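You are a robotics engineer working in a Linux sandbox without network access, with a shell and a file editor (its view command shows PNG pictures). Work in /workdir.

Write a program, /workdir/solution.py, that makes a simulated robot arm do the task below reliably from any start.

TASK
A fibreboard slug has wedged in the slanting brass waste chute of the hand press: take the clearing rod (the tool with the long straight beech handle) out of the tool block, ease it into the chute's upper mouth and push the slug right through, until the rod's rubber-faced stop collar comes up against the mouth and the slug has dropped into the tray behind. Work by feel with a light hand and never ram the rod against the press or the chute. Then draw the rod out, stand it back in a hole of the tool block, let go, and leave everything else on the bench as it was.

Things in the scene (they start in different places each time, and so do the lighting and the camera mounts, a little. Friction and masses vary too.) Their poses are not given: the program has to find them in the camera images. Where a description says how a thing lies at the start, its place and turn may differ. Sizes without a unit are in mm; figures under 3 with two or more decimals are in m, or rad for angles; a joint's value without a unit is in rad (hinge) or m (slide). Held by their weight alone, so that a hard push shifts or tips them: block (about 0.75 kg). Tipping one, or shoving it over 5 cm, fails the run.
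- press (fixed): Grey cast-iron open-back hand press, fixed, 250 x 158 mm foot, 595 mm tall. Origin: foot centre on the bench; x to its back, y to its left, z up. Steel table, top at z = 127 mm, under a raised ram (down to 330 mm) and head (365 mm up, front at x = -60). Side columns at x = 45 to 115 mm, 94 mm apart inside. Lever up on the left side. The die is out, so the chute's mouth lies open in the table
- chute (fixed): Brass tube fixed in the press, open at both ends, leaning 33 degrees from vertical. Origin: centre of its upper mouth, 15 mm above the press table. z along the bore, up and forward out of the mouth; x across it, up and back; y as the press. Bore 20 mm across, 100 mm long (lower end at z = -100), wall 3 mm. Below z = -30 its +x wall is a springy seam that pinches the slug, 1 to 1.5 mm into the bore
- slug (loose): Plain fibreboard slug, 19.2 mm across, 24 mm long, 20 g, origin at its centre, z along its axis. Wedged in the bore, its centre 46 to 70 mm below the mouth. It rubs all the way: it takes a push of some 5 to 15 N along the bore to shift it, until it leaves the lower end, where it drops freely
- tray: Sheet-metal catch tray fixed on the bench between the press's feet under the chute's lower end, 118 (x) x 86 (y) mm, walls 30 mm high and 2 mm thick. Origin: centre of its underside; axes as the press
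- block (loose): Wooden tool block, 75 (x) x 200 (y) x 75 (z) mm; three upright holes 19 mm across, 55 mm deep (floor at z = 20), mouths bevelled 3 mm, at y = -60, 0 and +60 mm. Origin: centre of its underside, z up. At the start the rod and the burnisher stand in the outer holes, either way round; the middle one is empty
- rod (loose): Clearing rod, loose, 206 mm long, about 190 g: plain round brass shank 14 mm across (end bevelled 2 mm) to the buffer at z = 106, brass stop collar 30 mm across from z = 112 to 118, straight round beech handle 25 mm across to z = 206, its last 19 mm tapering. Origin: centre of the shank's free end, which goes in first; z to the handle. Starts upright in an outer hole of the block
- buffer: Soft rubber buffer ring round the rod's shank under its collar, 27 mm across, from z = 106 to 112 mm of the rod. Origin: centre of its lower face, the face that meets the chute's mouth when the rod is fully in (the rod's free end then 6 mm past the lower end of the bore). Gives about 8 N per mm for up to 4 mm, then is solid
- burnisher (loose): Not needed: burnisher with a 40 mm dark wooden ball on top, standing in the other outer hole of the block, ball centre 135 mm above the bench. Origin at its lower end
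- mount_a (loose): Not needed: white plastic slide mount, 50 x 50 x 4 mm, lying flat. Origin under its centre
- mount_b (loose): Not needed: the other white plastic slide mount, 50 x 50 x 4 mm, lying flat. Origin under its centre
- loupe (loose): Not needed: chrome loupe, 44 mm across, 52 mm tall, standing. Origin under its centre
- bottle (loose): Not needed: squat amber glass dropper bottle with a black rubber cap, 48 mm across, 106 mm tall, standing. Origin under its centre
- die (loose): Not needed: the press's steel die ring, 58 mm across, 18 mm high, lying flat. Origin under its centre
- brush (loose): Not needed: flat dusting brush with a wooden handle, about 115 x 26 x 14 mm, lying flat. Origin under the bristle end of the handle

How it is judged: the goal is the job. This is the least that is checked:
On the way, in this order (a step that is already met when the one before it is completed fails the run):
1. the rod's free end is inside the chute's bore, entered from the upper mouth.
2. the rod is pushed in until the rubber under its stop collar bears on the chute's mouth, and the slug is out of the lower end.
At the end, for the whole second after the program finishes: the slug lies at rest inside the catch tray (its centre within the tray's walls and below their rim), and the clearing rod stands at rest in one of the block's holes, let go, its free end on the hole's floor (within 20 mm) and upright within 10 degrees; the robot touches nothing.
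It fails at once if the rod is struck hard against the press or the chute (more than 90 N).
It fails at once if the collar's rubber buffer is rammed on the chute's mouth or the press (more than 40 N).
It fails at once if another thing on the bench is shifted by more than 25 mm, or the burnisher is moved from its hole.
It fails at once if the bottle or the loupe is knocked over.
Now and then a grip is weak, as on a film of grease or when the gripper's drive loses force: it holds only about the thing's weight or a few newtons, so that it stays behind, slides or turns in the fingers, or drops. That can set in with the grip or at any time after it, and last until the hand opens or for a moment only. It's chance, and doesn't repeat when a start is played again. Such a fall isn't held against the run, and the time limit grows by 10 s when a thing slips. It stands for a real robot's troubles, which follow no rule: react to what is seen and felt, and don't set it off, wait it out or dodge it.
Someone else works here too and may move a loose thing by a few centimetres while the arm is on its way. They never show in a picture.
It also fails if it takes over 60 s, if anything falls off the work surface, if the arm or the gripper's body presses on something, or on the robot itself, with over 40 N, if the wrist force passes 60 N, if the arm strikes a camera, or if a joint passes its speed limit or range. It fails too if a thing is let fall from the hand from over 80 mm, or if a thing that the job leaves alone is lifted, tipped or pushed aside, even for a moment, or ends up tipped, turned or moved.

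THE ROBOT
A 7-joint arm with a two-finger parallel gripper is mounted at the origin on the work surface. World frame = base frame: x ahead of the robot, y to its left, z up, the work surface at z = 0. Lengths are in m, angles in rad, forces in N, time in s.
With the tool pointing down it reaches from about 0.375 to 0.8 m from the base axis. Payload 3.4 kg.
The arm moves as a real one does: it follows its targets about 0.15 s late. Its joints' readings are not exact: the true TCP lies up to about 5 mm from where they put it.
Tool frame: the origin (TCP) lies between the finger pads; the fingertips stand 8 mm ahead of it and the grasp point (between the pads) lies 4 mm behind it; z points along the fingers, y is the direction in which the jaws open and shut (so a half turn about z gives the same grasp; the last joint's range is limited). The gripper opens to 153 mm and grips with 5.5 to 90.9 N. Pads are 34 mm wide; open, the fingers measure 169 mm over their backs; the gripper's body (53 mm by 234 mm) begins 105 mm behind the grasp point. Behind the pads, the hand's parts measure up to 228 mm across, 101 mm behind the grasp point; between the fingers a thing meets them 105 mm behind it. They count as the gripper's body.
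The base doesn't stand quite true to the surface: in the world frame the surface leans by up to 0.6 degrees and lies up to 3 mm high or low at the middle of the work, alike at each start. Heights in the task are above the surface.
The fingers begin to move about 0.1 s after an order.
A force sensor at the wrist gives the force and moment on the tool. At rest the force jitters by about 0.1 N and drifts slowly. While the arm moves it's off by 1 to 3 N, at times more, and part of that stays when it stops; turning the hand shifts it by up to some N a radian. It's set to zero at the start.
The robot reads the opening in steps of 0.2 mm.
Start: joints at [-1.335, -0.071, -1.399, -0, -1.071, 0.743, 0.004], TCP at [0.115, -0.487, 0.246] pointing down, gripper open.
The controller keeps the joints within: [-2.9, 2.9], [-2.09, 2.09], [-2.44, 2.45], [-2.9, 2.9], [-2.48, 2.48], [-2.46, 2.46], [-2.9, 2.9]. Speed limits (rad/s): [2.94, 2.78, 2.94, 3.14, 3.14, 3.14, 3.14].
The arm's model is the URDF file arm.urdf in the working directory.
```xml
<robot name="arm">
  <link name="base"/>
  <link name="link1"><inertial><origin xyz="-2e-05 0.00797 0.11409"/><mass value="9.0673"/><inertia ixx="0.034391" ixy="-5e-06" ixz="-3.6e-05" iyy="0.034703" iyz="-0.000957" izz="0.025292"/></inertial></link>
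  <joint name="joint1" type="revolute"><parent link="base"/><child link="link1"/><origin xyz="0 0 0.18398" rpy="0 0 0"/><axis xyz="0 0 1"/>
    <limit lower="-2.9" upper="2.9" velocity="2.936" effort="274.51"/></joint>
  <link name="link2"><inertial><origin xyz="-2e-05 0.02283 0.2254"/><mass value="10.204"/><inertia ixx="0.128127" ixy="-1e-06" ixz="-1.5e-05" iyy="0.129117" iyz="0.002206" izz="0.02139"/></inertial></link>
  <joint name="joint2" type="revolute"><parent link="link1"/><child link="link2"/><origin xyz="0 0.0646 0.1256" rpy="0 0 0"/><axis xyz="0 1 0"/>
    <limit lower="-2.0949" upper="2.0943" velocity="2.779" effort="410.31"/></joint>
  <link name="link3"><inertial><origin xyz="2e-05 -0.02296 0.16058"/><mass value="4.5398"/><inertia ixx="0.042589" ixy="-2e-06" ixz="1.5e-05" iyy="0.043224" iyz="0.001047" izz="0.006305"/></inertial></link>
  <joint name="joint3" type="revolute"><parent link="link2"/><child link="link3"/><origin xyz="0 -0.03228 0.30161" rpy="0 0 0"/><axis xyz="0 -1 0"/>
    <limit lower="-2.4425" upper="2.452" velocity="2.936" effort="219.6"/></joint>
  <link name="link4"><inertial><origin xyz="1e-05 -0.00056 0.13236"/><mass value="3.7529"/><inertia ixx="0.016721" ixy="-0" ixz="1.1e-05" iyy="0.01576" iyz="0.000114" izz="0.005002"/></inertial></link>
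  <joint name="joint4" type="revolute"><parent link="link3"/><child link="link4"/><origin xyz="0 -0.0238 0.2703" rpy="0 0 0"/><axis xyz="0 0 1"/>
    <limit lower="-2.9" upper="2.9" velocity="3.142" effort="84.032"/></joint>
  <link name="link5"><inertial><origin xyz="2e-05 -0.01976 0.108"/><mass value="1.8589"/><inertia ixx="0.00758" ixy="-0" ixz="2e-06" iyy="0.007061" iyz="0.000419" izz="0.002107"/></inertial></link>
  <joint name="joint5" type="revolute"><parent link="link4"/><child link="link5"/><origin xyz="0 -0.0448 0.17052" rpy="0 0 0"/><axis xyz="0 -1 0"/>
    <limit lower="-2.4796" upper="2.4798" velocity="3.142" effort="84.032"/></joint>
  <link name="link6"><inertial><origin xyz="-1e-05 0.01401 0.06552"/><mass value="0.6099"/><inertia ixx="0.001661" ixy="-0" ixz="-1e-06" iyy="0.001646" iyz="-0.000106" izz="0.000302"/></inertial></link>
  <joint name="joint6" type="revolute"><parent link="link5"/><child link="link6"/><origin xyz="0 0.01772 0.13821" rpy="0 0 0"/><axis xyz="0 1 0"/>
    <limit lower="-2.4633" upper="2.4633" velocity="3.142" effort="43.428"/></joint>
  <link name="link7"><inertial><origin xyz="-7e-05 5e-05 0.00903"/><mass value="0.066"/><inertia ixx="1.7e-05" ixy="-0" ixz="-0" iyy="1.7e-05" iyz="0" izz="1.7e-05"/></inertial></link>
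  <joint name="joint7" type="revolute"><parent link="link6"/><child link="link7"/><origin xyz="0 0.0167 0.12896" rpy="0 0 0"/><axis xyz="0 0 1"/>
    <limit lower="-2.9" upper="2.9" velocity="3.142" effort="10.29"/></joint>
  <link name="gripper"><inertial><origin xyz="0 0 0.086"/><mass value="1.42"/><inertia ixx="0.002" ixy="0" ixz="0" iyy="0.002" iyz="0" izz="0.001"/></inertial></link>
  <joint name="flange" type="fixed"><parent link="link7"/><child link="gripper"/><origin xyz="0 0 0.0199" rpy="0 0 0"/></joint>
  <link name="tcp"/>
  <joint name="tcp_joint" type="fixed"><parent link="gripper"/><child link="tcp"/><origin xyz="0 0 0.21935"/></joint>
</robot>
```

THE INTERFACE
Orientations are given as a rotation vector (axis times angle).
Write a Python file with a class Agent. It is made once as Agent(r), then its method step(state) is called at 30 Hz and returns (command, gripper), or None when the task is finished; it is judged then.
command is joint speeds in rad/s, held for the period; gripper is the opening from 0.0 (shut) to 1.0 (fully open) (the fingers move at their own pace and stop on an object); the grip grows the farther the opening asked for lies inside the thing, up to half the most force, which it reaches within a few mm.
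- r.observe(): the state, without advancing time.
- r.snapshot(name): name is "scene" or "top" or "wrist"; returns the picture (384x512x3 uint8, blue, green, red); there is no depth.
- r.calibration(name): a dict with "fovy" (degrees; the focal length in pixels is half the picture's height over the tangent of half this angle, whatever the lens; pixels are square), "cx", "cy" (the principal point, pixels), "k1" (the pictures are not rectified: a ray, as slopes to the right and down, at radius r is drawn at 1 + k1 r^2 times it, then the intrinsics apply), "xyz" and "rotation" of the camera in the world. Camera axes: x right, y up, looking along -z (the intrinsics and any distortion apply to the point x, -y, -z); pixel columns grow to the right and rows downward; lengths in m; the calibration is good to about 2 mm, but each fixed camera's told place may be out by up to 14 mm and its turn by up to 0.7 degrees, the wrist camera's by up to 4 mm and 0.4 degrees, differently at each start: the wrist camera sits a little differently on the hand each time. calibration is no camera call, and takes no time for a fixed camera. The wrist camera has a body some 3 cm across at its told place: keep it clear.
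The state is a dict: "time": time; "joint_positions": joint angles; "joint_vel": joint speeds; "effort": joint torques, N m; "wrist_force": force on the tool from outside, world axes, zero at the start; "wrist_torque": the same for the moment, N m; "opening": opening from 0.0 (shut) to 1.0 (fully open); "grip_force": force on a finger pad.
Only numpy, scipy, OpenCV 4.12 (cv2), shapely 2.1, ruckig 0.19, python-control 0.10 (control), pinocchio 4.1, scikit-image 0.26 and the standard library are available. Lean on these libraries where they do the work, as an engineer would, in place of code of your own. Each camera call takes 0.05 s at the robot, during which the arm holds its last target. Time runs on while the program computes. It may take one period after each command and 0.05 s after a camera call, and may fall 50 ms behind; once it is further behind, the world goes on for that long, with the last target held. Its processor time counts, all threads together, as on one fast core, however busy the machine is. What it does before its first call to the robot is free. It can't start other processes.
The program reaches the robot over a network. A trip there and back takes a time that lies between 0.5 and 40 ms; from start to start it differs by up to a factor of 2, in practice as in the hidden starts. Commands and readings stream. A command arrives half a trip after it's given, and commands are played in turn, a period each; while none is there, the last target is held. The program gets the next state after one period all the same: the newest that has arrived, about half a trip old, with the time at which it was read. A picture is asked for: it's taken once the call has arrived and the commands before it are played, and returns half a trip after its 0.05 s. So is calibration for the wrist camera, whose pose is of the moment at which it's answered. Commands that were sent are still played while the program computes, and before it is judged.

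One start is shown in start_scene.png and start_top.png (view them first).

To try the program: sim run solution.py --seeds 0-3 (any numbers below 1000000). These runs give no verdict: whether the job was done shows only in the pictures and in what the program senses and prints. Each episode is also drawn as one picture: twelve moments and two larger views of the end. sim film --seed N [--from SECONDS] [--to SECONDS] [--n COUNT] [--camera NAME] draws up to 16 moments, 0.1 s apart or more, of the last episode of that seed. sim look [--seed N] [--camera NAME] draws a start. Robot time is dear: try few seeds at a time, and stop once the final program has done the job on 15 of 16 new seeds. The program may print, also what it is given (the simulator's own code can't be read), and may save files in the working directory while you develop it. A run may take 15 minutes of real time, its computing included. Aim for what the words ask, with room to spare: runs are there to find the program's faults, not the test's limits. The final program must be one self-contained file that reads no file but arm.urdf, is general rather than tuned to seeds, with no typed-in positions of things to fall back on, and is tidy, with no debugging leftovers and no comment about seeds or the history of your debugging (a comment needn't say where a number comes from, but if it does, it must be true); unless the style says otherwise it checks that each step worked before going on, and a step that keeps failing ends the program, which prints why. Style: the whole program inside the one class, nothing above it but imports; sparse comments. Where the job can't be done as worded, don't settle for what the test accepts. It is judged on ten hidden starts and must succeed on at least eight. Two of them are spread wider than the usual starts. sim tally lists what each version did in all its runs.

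```bash
cd /workdir; ls -la; cat arm.urdf | head -50; sim --help; nproc
```

View /workdir/start_scene.png

View /workdir/start_top.png

```text
total 580
drwxr-xr-x  3 agent agent   4096 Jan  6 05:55 .
drwxr-xr-x 23 root  root    4096 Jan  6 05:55 ..
-rw-r--r--  1 agent agent   3488 Jan  1  1970 arm.urdf
drwxr-xr-x  2 agent agent   4096 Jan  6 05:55 pics
-rw-r--r--  1 agent agent 286864 Jan  1  1970 start_scene.png
-rw-r--r--  1 agent agent 283050 Jan  1  1970 start_top.png
<robot name="arm">
  <link name="base"/>
  <link name="link1"><inertial><origin xyz="-2e-05 0.00797 0.11409"/><mass value="9.0673"/><inertia ixx="0.034391" ixy="-5e-06" ixz="-3.6e-05" iyy="0.034703" iyz="-0.000957" izz="0.025292"/></inertial></link>
  <joint name="joint1" type="revolute"><parent link="base"/><child link="link1"/><origin xyz="0 0 0.18398" rpy="0 0 0"/><axis xyz="0 0 1"/>
    <limit lower="-2.9" upper="2.9" velocity="2.936" effort="274.51"/></joint>
  <link name="link2"><inertial><origin xyz="-2e-05 0.02283 0.2254"/><mass value="10.204"/><inertia ixx="0.128127" ixy="-1e-06" ixz="-1.5e-05" iyy="0.129117" iyz="0.002206" izz="0.02139"/></inertial></link>
  <joint name="joint2" type="revolute"><parent link="link1"/><child link="link2"/><origin xyz="0 0.0646 0.1256" rpy="0 0 0"/><axis xyz="0 1 0"/>
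    <limit lower="-2.0949" upper="2.0943" velocity="2.779" effort="410.31"/></joint>
  <link name="link3"><inertial><origin xyz="2e-05 -0.02296 0.16058"/><mass value="4.5398"/><inertia ixx="0.042589" ixy="-2e-06" ixz="1.5e-05" iyy="0.043224" iyz="0.001047" izz="0.006305"/></inertial></link>
  <joint name="joint3" type="revolute"><parent link="link2"/><child link="link3"/><origin xyz="0 -0.03228 0.30161" rpy="0 0 0"/><axis xyz="0 -1 0"/>
    <limit lower="-2.4425" upper="2.452" velocity="2.936" effort="219.6"/></joint>
  <link name="link4"><inertial><origin xyz="1e-05 -0.00056 0.13236"/><mass value="3.7529"/><inertia ixx="0.016721" ixy="-0" ixz="1.1e-05" iyy="0.01576" iyz="0.000114" izz="0.005002"/></inertial></link>
  <joint name="joint4" type="revolute"><parent link="link3"/><child link="link4"/><origin xyz="0 -0.0238 0.2703" rpy="0 0 0"/><axis xyz="0 0 1"/>
    <limit lower="-2.9" upper="2.9" velocity="3.142" effort="84.032"/></joint>
  <link name="link5"><inertial><origin xyz="2e-05 -0.01976 0.108"/><mass value="1.8589"/><inertia ixx="0.00758" ixy="-0" ixz="2e-06" iyy="0.007061" iyz="0.000419" izz="0.002107"/></inertial></link>
  <joint name="joint5" type="revolute"><parent link="link4"/><child link="link5"/><origin xyz="0 -0.0448 0.17052" rpy="0 0 0"/><axis xyz="0 -1 0"/>
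    <limit lower="-2.4796" upper="2.4798" velocity="3.142" effort="84.032"/></joint>
  <link name="link6"><inertial><origin xyz="-1e-05 0.01401 0.06552"/><mass value="0.6099"/><inertia ixx="0.001661" ixy="-0" ixz="-1e-06" iyy="0.001646" iyz="-0.000106" izz="0.000302"/></inertial></link>
  <joint name="joint6" type="revolute"><parent link="link5"/><child link="link6"/><origin xyz="0 0.01772 0.13821" rpy="0 0 0"/><axis xyz="0 1 0"/>
    <limit lower="-2.4633" upper="2.4633" velocity="3.142" effort="43.428"/></joint>
  <link name="link7"><inertial><origin xyz="-7e-05 5e-05 0.00903"/><mass value="0.066"/><inertia ixx="1.7e-05" ixy="-0" ixz="-0" iyy="1.7e-05" iyz="0" izz="1.7e-05"/></inertial></link>
  <joint name="joint7" type="revolute"><parent link="link6"/><child link="link7"/><origin xyz="0 0.0167 0.12896" rpy="0 0 0"/><axis xyz="0 0 1"/>
    <limit lower="-2.9" upper="2.9" velocity="3.142" effort="10.29"/></joint>
  <link name="gripper"><inertial><origin xyz="0 0 0.086"/><mass value="1.42"/><inertia ixx="0.002" ixy="0" ixz="0" iyy="0.002" iyz="0" izz="0.001"/></inertial></link>
  <joint name="flange" type="fixed"><parent link="link7"/><child link="gripper"/><origin xyz="0 0 0.0199" rpy="0 0 0"/></joint>
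  <link name="tcp"/>
  <joint name="tcp_joint" type="fixed"><parent link="gripper"/><child link="tcp"/><origin xyz="0 0 0.21935"/></joint>
</robot>usage: sim [-h] {run,look,film,tally} ...

positional arguments:
  {run,look,film,tally}

options:
  -h, --help            show this help message and exit
4
```

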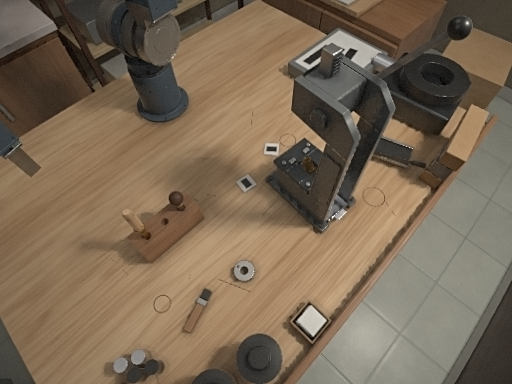

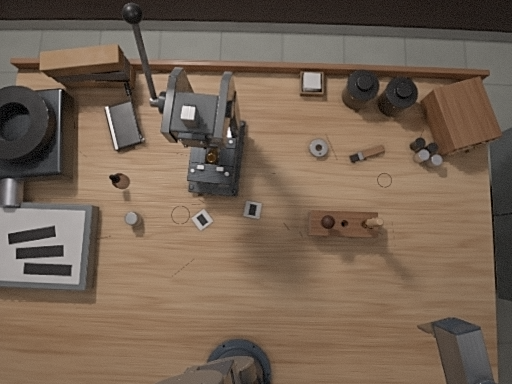

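```bash
cd /workdir; for c in run look film tally; do sim $c --help; done; ls pics; for s in 1 2 3 4 5 6; do sim look --seed $s; done; ls pics; python -c "import matplotlib; print(matplotlib.__version__)"; pip list 2>/dev/null
```

```text
usage: sim run [-h] [--seeds SEEDS] [--film] program

positional arguments:
  program

options:
  -h, --help     show this help message and exit
  --seeds SEEDS
  --film
usage: sim look [-h] [--seed SEED] [--camera CAMERA]

options:
  -h, --help       show this help message and exit
  --seed SEED
  --camera CAMERA
usage: sim film [-h] [--seed SEED] [--from START] [--to STOP] [--n N]
                [--camera CAMERA]

options:
  -h, --help       show this help message and exit
  --seed SEED
  --from START
  --to STOP
  --n N
  --camera CAMERA
usage: sim tally [-h] [program]

positional arguments:
  program

options:
  -h, --help  show this help message and exit
picture: /workdir/pics/look_1.png
picture: /workdir/pics/look_2.png
picture: /workdir/pics/look_3.png
picture: /workdir/pics/look_4.png
picture: /workdir/pics/look_5.png
picture: /workdir/pics/look_6.png
look_1.png
look_2.png
look_3.png
look_4.png
look_5.png
look_6.png
3.11.2
```

```bash
cd /workdir; python -c "
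import cv2,numpy as np
ims=[cv2.imread(f'pics/look_{i}.png') for i in range(1,7)]
print(ims[0].shape)
"
```

View /workdir/pics/look_1.png

```text
(384, 512, 3)
```

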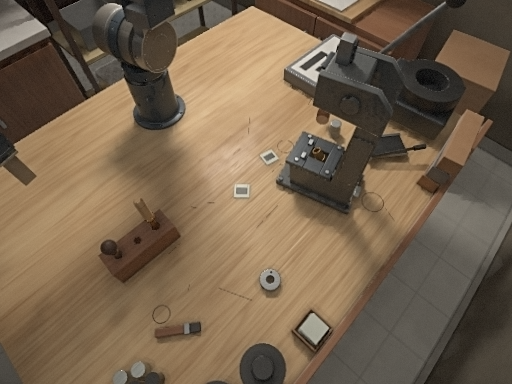

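```bash
cd /workdir; mkdir -p d; for s in $(seq 0 11); do for c in top scene; do sim look --seed $s --camera $c >/tmp/o; cp $(cut -d' ' -f2 /tmp/o) d/look_${c}_$s.png; done; done; sim look --seed 0 --camera wrist; python -c "
import cv2,numpy as np
for c in ['top','scene']:
  ims=[cv2.imread(f'd/look_{c}_{i}.png') for i in range(12)]
  cv2.imwrite(f'd/all_{c}.png',np.vstack([np.hstack(ims[i:i+3]) for i in range(0,12,3)]))
"; ls pics
```

View /workdir/d/all_top.png

View /workdir/d/all_scene.png

```text
picture: /workdir/pics/look_31.png
look_1.png
look_10.png
look_11.png
look_12.png
look_13.png
look_14.png
look_15.png
look_16.png
look_17.png
look_18.png
look_19.png
look_2.png
look_20.png
look_21.png
look_22.png
look_23.png
look_24.png
look_25.png
look_26.png
look_27.png
look_28.png
look_29.png
look_3.png
look_30.png
look_31.png
look_4.png
look_5.png
look_6.png
look_7.png
look_8.png
look_9.png
```

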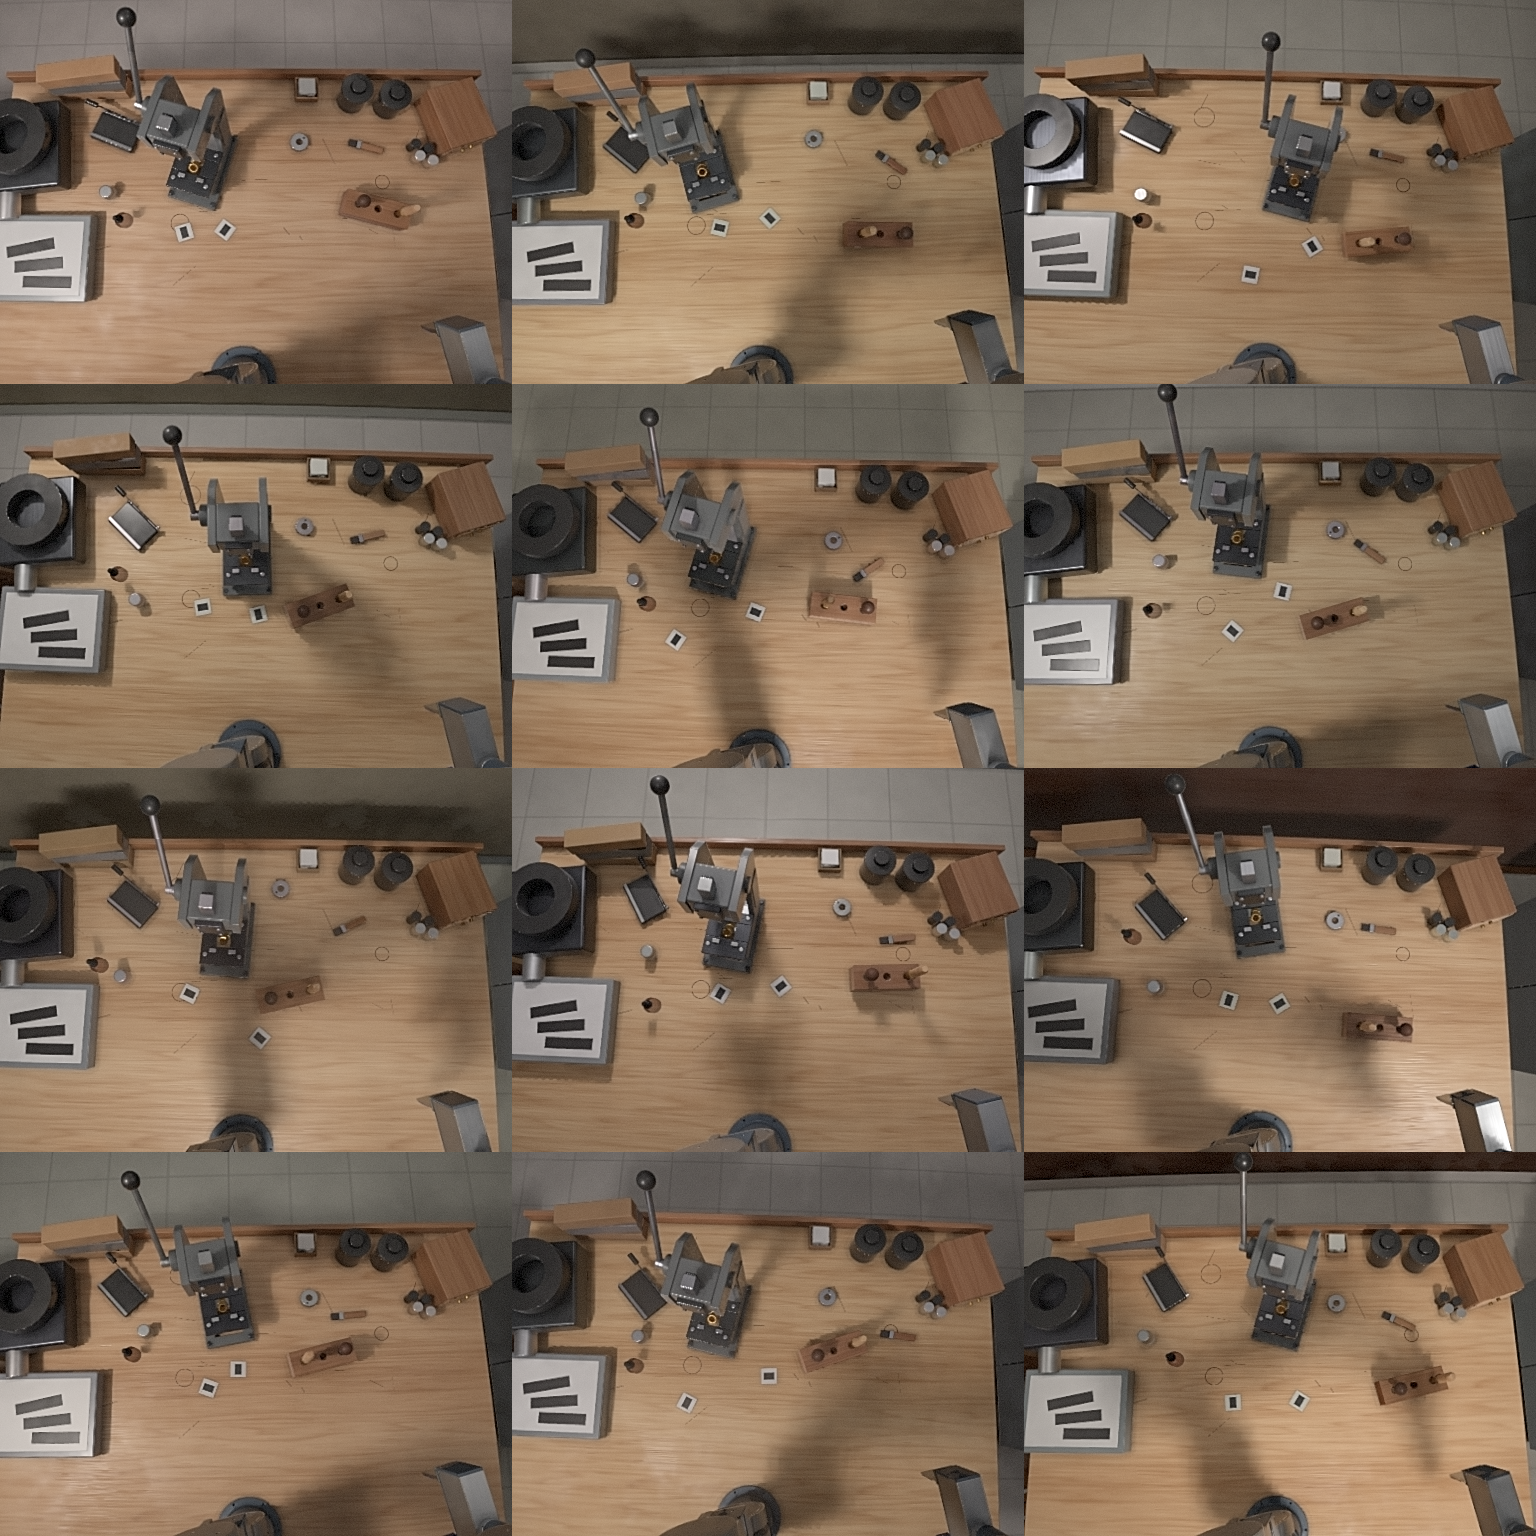

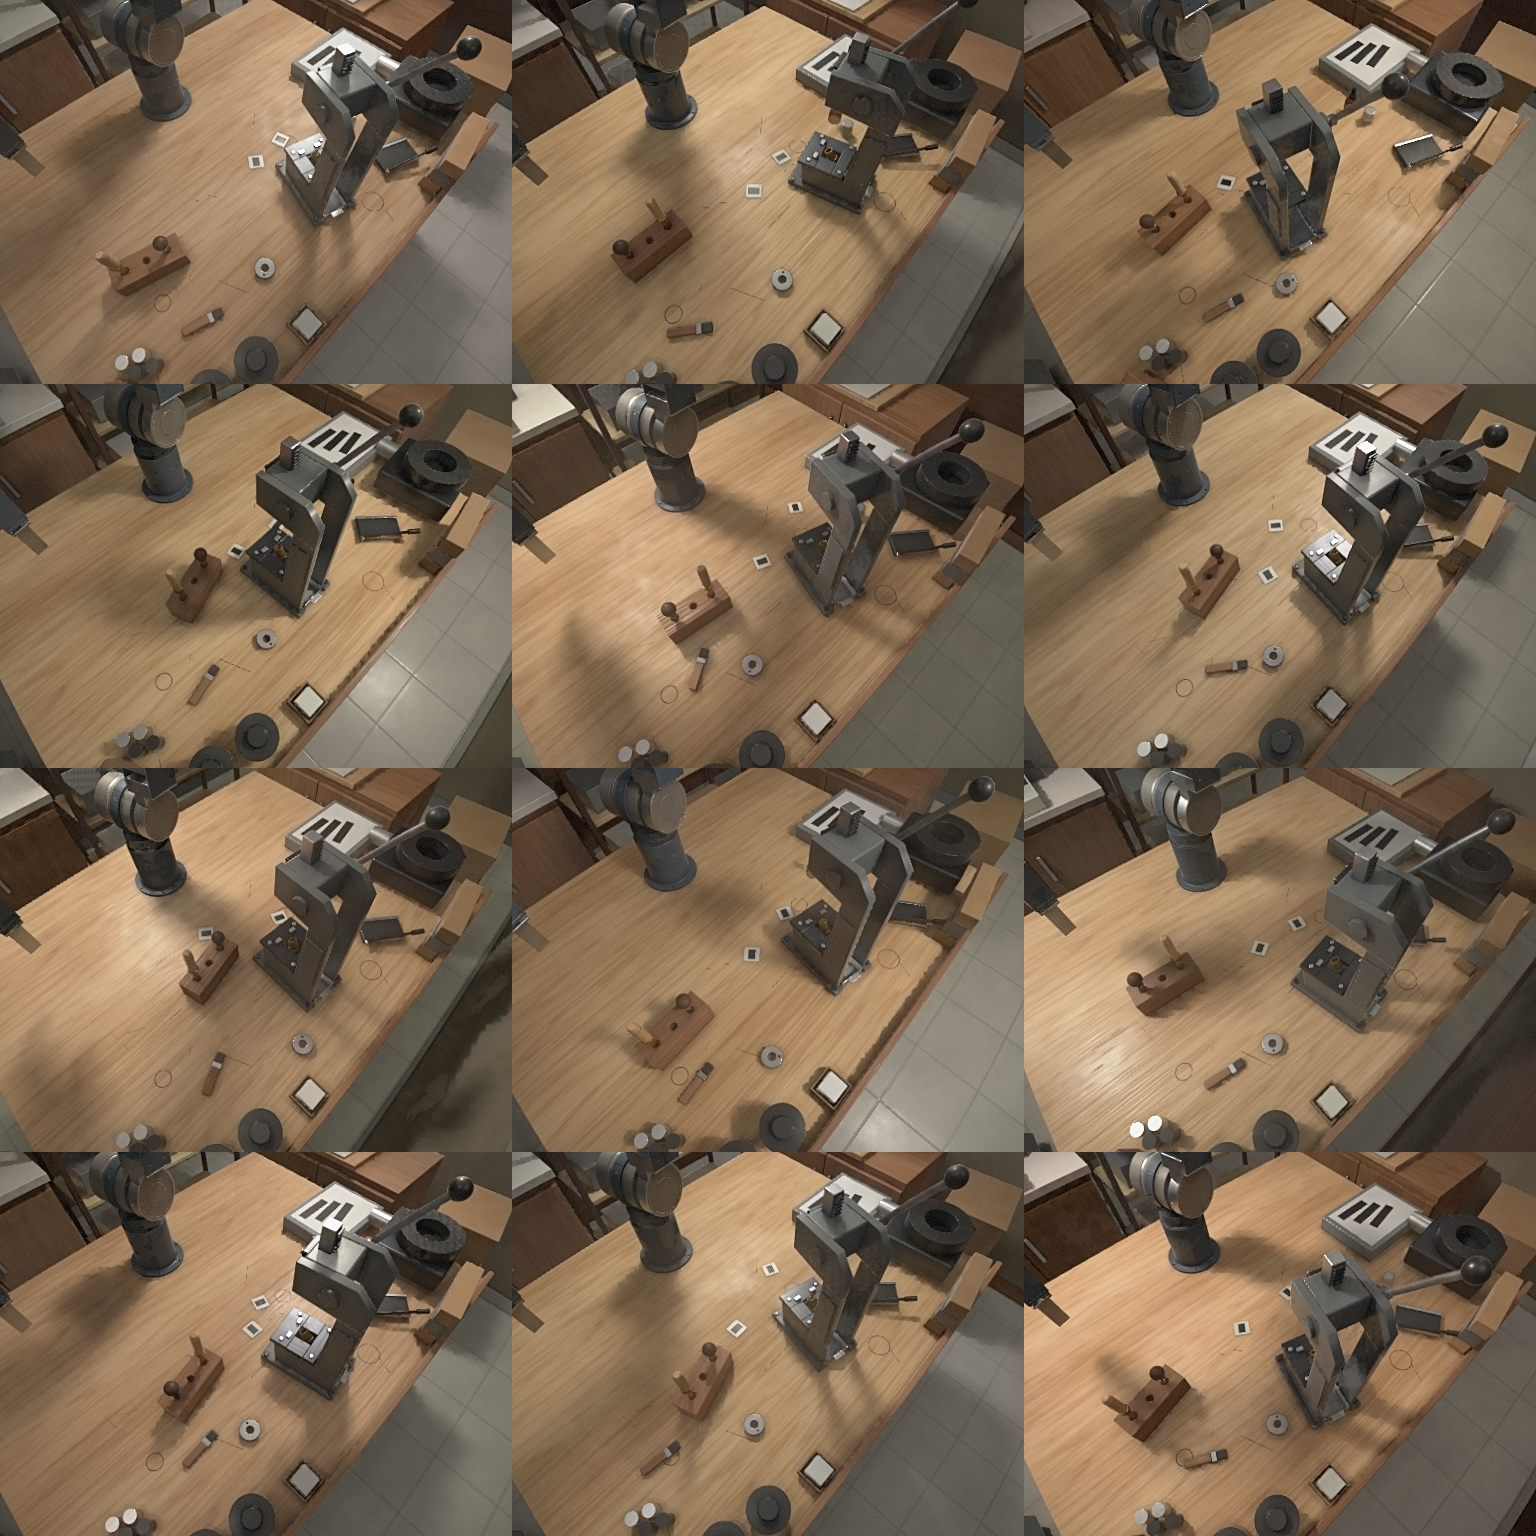

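```bash
cd /workdir; cat > p0.py <<'E'
import numpy as np, cv2, pinocchio as pin, pickle
class Agent:
    def __init__(s,r):
        s.r=r
        m=pin.buildModelFromUrdf('arm.urdf'); d=m.createData()
        st=r.observe(); print(st)
        pin.framesForwardKinematics(m,d,np.array(st['joint_positions'])); T=d.oMf[m.getFrameId('tcp')]; print(T)
        out={}
        for c in ['top','scene','wrist']:
            k=r.calibration(c); print(c,k); im=r.snapshot(c); cv2.imwrite(f'd/p0_{c}.png',im); out[c]=k
        R=pin.exp3(np.array(k['rotation'])) if np.size(k['rotation'])==3 else np.array(k['rotation']).reshape(3,3)
        print(T.inverse()*pin.SE3(R,np.array(k['xyz'])))
        pickle.dump(out,open('d/cal0.pkl','wb'))
        print(r.observe()['time'])
    def step(s,st): return None
E
sim run p0.py --seeds 0
```

View /workdir/d/p0_wrist.png

```text
seed 0: ran (1.46 s)
  peaks (forces smoothed over 0.04 s; joint_speed as a share of its limit): {'wrist_N': 0.04, 'joint_speed': 0.0}
  printed:
    {'time': 0.0, 'joint_positions': array([-1.33530782e+00, -7.04866292e-02, -1.39950638e+00,  8.25038423e-05,
           -1.07124089e+00,  7.42758360e-01,  3.71893691e-03]), 'joint_vel': array([-0.00330138, -0.00135957, -0.00281954, -0.00019247,  0.00115247,
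            0.00478542,  0.00097338]), 'effort': array([-2.08104464e-01, -3.71231976e+01,  4.12600276e+01, -1.75215589e+00,
            3.23651508e+00,  2.38713159e-02,  4.53121888e-02]), 'wrist_force': array([0., 0., 0.]), 'wrist_torque': array([-0.00384656, -0.0024881 , -0.00578584]), 'grip_force': 0.0, 'opening': 0.9998691955526489}
      R =
       -0.229719     0.973257 -0.000254928
        0.973256     0.229719   0.00140567
      0.00142664  7.47991e-05    -0.999999
      p =  0.114786 -0.486198  0.245836
    
    top {'fovy': 52.61340268377247, 'cx': 260.11565943141403, 'cy': 183.59316765226959, 'k1': -0.0531987978735648, 'xyz': array([ 0.37690401, -0.05724979,  1.2326638 ]), 'rotation': array([ 0.14534929, -0.14072912, -1.57938545])}
    scene {'fovy': 63.658626643786555, 'cx': 260.647660605978, 'cy': 187.85049652286474, 'k1': -0.05673544595163018, 'xyz': array([ 0.87586231, -0.35894858,  0.89778561]), 'rotation': array([0.48937175, 0.19547533, 0.77244037])}
    wrist {'fovy': 70.8478166874334, 'cx': 251.47040154972171, 'cy': 192.49983883207736, 'k1': -0.0003945181263305927, 'xyz': array([ 0.1226207 , -0.55518067,  0.44493702]), 'rotation': array([-0.0335512 ,  0.31235174, -2.89401854])}
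      R =
     7.6588e-05   -0.977321   -0.211763
      -0.999998 0.000313491 -0.00180848
     0.00183385    0.211763   -0.977319
      p =  -0.0686536 -0.00820688     -0.1992
    
    0.1583
1 run
```

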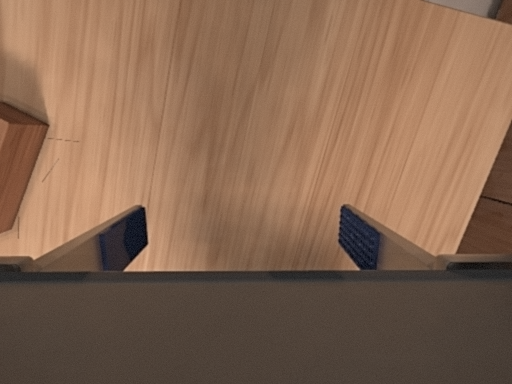

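```bash
cd /workdir; cat > u.py <<'E'
import numpy as np, cv2, pickle
from scipy.spatial.transform import Rotation as Rot
def cam(k):
    return dict(f=192/np.tan(np.radians(k['fovy'])/2),c=np.array([k['cx'],k['cy']]),k1=k['k1'],p=np.array(k['xyz']),R=Rot.from_rotvec(k['rotation']).as_matrix())
def proj(c,P):
    v=(np.asarray(P)-c['p'])@c['R']; s=np.stack([v[...,0],-v[...,1]],-1)/-v[...,2:]
    return c['c']+c['f']*s*(1+c['k1']*(s*s).sum(-1,keepdims=True))
def ray(c,uv):
    d=(np.asarray(uv,float)-c['c'])/c['f']; s=d
    for _ in range(5): s=d/(1+c['k1']*(s*s).sum(-1,keepdims=True))
    return np.stack([s[...,0],-s[...,1],-np.ones(s.shape[:-1])],-1)@c['R'].T
def onz(c,uv,z):
    r=ray(c,uv); return c['p']+r*((z-c['p'][2])/r[...,2:])
def rect(c,im,z,x0,x1,y0,y1,res):
    X,Y=np.meshgrid(np.arange(x1,x0,-res),np.arange(y1,y0,-res),indexing='ij')
    uv=proj(c,np.stack([X,Y,X*0+z],-1)).astype('f4')
    return cv2.remap(im,uv[...,0],uv[...,1],cv2.INTER_CUBIC)
def tile(ims,n):
    ims=list(ims)
    while len(ims)%n: ims.append(ims[0]*0)
    return np.vstack([np.hstack(ims[i:i+n]) for i in range(0,len(ims),n)])
E
python -c "
from u import *
c=cam(pickle.load(open('d/cal0.pkl','rb'))['top'])
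cv2.imwrite('d/t.png',tile([rect(c,cv2.imread(f'd/look_top_{i}.png'),.1,.3,.85,-.55,.3,.0016) for i in range(12)],3))
print(onz(c,[194,167],.142),onz(c,[377,209],.075))
"
```

View /workdir/d/t.png

```text
[0.6287465  0.13473695 0.142     ] [ 0.50729922 -0.40557292  0.075     ]
```

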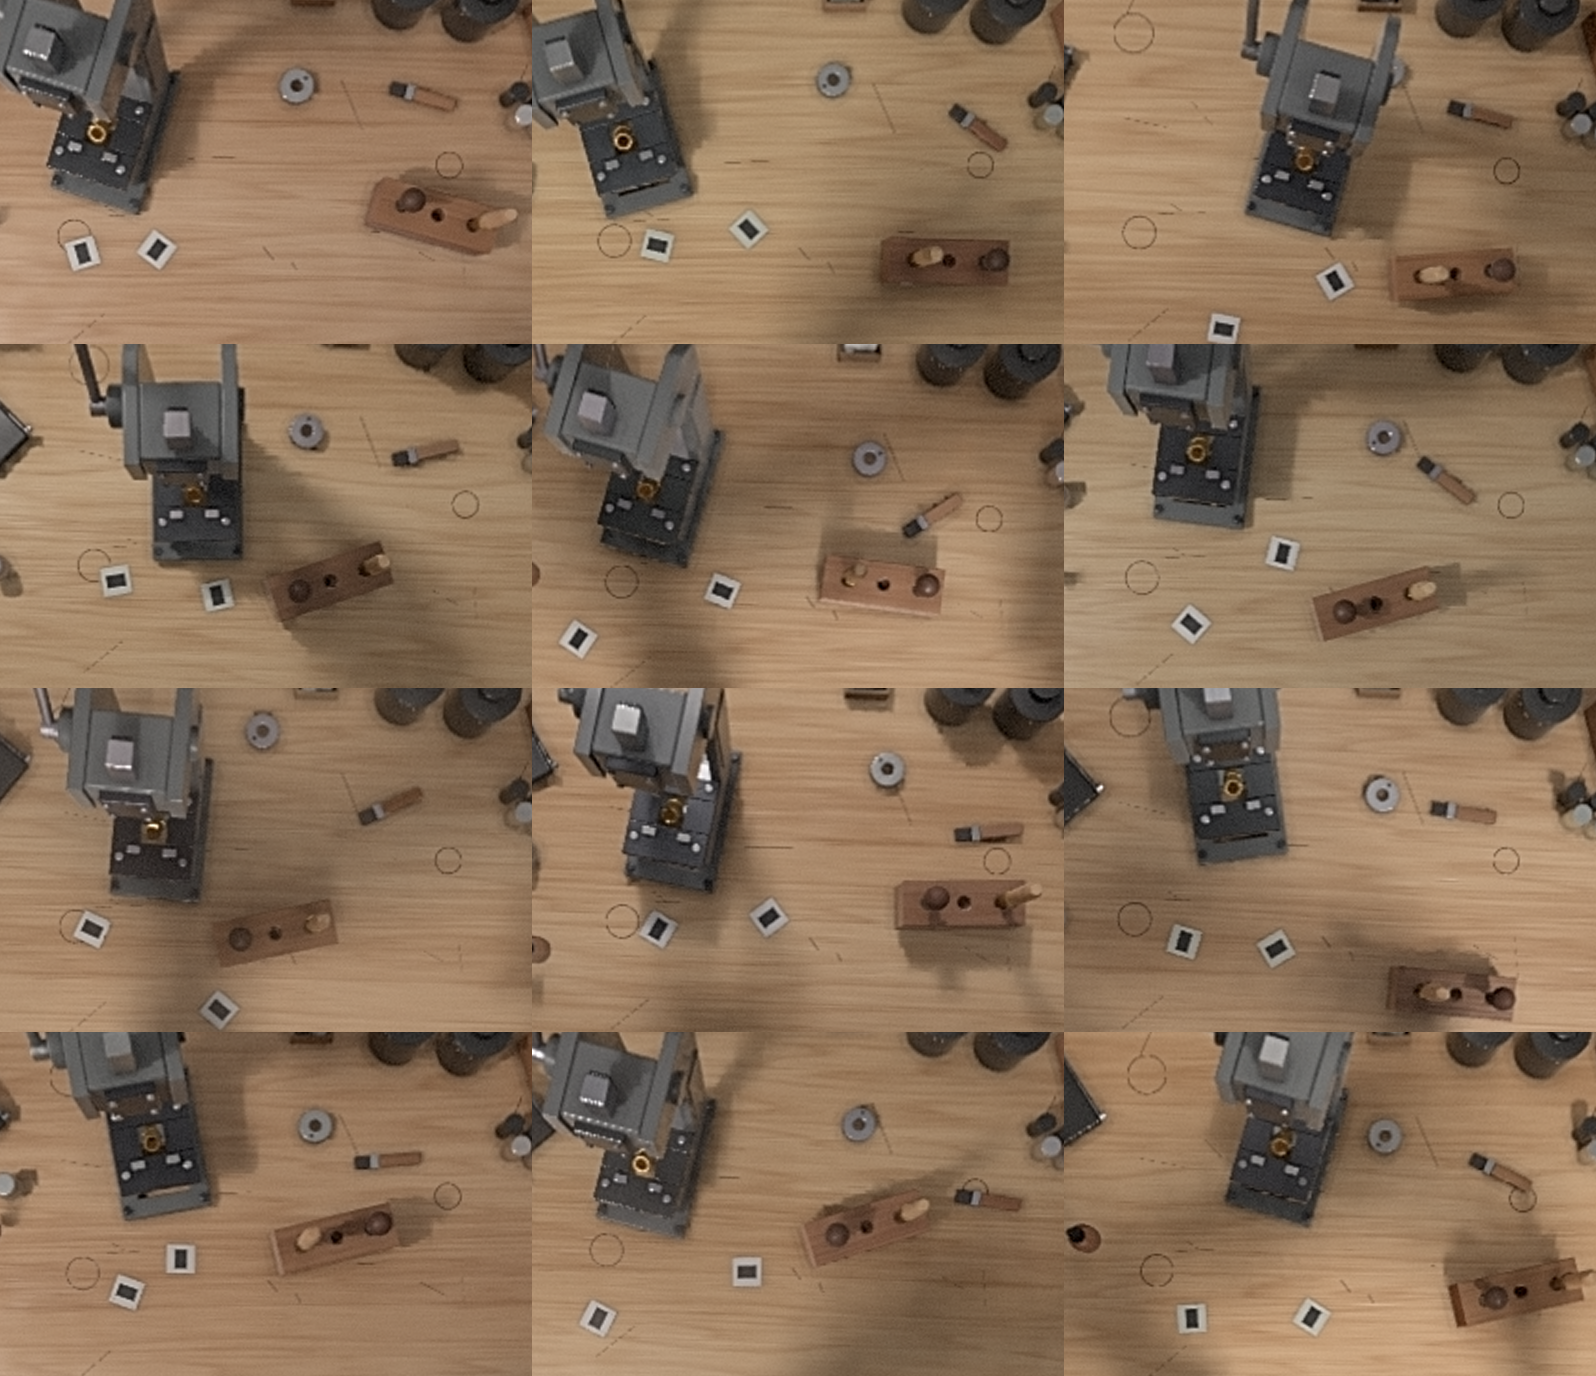

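```bash
cd /workdir; cat > p1.py <<'E'
import numpy as np, cv2, pinocchio as pin, pickle
from scipy.spatial.transform import Rotation as Rot
class Agent:
    DT=1/30
    def __init__(s,r):
        s.r=r; s.m=pin.buildModelFromUrdf('arm.urdf'); s.d=s.m.createData(); s.f=s.m.getFrameId('tcp')
        s.st=r.observe(); s.q=np.array(s.st['joint_positions']); s.g=1.; s.job=s.run(); s.shots=[]; s.log=[]
    def fk(s,q):
        pin.framesForwardKinematics(s.m,s.d,q); return s.d.oMf[s.f].copy()
    def ik(s,T,q,n=60):
        q=q.copy()
        for _ in range(n):
            C=s.fk(q); e=np.r_[T.translation-C.translation,pin.log3(T.rotation@C.rotation.T)]
            J=pin.computeFrameJacobian(s.m,s.d,q,s.f,pin.LOCAL_WORLD_ALIGNED)
            J=np.vstack([J,[0,0,0,0,.7,1,0]]); e=np.r_[e,-(.7*q[4]+q[5])]
            dq=np.linalg.solve(J.T@J+1e-6*np.eye(7),J.T@e); q+=dq*min(1,.3/max(abs(dq).max(),1e-9))
            if abs(dq).max()<1e-6: break
        return q
    def step(s,st):
        s.st=st; q=next(s.job,None)
        if q is None:
            pickle.dump((s.shots,s.log),open('d/p1.pkl','wb')); return None
        v=(q-s.q)/s.DT; s.q=q; s.log.append((st,q)); return v,s.g
    def go(s,T,q7):
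        q0=s.q.copy(); seed=np.array([np.arctan2(T.translation[1],T.translation[0]),-.07,-1.4,0,-1.07,.74,q7]); q1=s.ik(T,seed); print(q1.round(2))
        assert (abs(q1)<s.m.upperPositionLimit).all()
        D=abs(q1-q0).max(); n=int(30*max(D*1.875/2.2,np.sqrt(5.8*D/4)))+1
        for i in range(1,n+1):
            u=i/n; yield q0+(q1-q0)*u**3*(10-15*u+6*u*u)
        for i in range(15): yield s.q
        s.shot('wrist')
    def shot(s,c):
        s.shots.append((c,s.r.snapshot(c),s.r.calibration(c),s.r.observe()))
    def run(s):
        s.shot('top'); s.shot('scene')
        def R(yaw,tilt,roll): return Rot.from_euler('ZYZ',[yaw,-tilt,roll],degrees=True).as_matrix()@np.diag([1,-1,-1.])
        yield from s.go(pin.SE3(R(0,0,0),np.array([.46,-.41,.33])),2.5)
        yield from s.go(pin.SE3(R(0,0,0),np.array([.494,-.464,.27])),2.5)
        s.g=.45
        yield from s.go(pin.SE3(R(0,0,0),np.array([.494,-.464,.25])),2.5)
        s.g=.16
        yield from s.go(pin.SE3(R(0,0,0),np.array([.44,-.3,.33])),2.5)
        s.g=1
        M=np.array([.629,.135,.142]); A=R(-16,33,-15)
        for d,x,y in [(.24,0,0),(.16,0,0),(.09,0,0),(.2,0,.1),(.2,0,-.1)]:
            yield from s.go(pin.SE3(A,M+A@[x,y,-d]),-2.6)
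        A=R(-16,55,-15)
        yield from s.go(pin.SE3(A,M+[-.13,.037,.17]),-2.6)
E
sim run p1.py --seeds 0; python -c "
from u import *
S,L=pickle.load(open('d/p1.pkl','rb'))
cv2.imwrite('d/t.png',tile([cv2.resize(s[1][:280],None,fx=1.3,fy=1.3,interpolation=cv2.INTER_CUBIC) for s in S[2:]],3))"
```

View /workdir/d/t.png

```text
seed 0: stopped at 8.89 s: the force at the wrist passed 60 N (8.89 s)
  peaks (forces smoothed over 0.04 s; joint_speed as a share of its limit): {'wrist_N': 66.15, 'joint_speed': 0.69}
  printed:
    [-0.72  0.42 -0.67 -0.   -1.21  0.85  2.42]
    [-0.75  0.61 -0.55 -0.   -1.17  0.82  2.39]
    [-0.75  0.58 -0.63 -0.   -1.13  0.79  2.39]
    [-0.59  0.1  -1.04 -0.   -1.18  0.82  2.55]
    [ 0.77 -0.5  -1.75 -0.49 -0.93  0.65 -1.92]
seed 0 drawn, picture: /workdir/pics/film_2_0.png
1 run
Traceback (most recent call last):
  File "<string>", line 3, in <module>
    S,L=pickle.load(open('d/p1.pkl','rb'))
                    ~~~~^^^^^^^^^^^^^^^^^
FileNotFoundError: [Errno 2] No such file or directory: 'd/p1.pkl'
```

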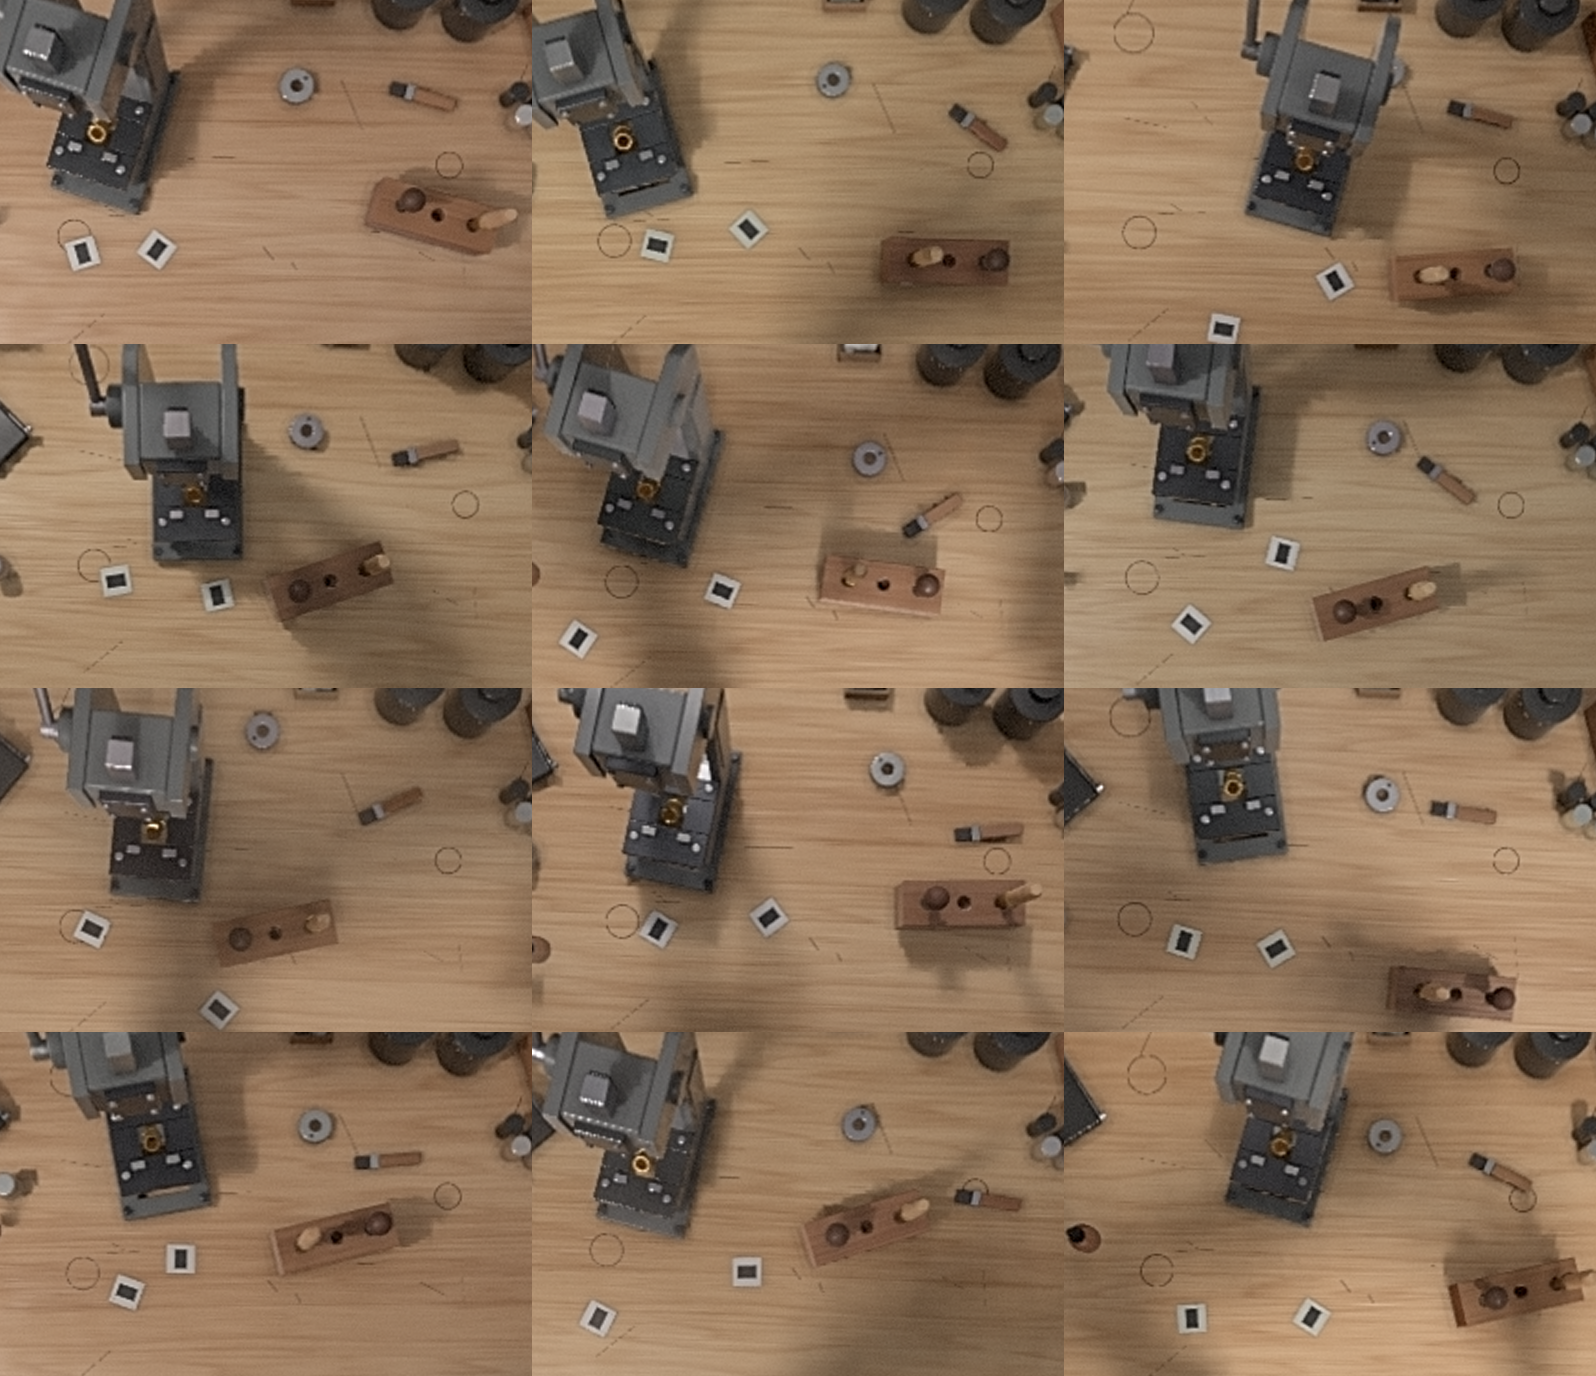

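View /workdir/pics/film_2_0.png

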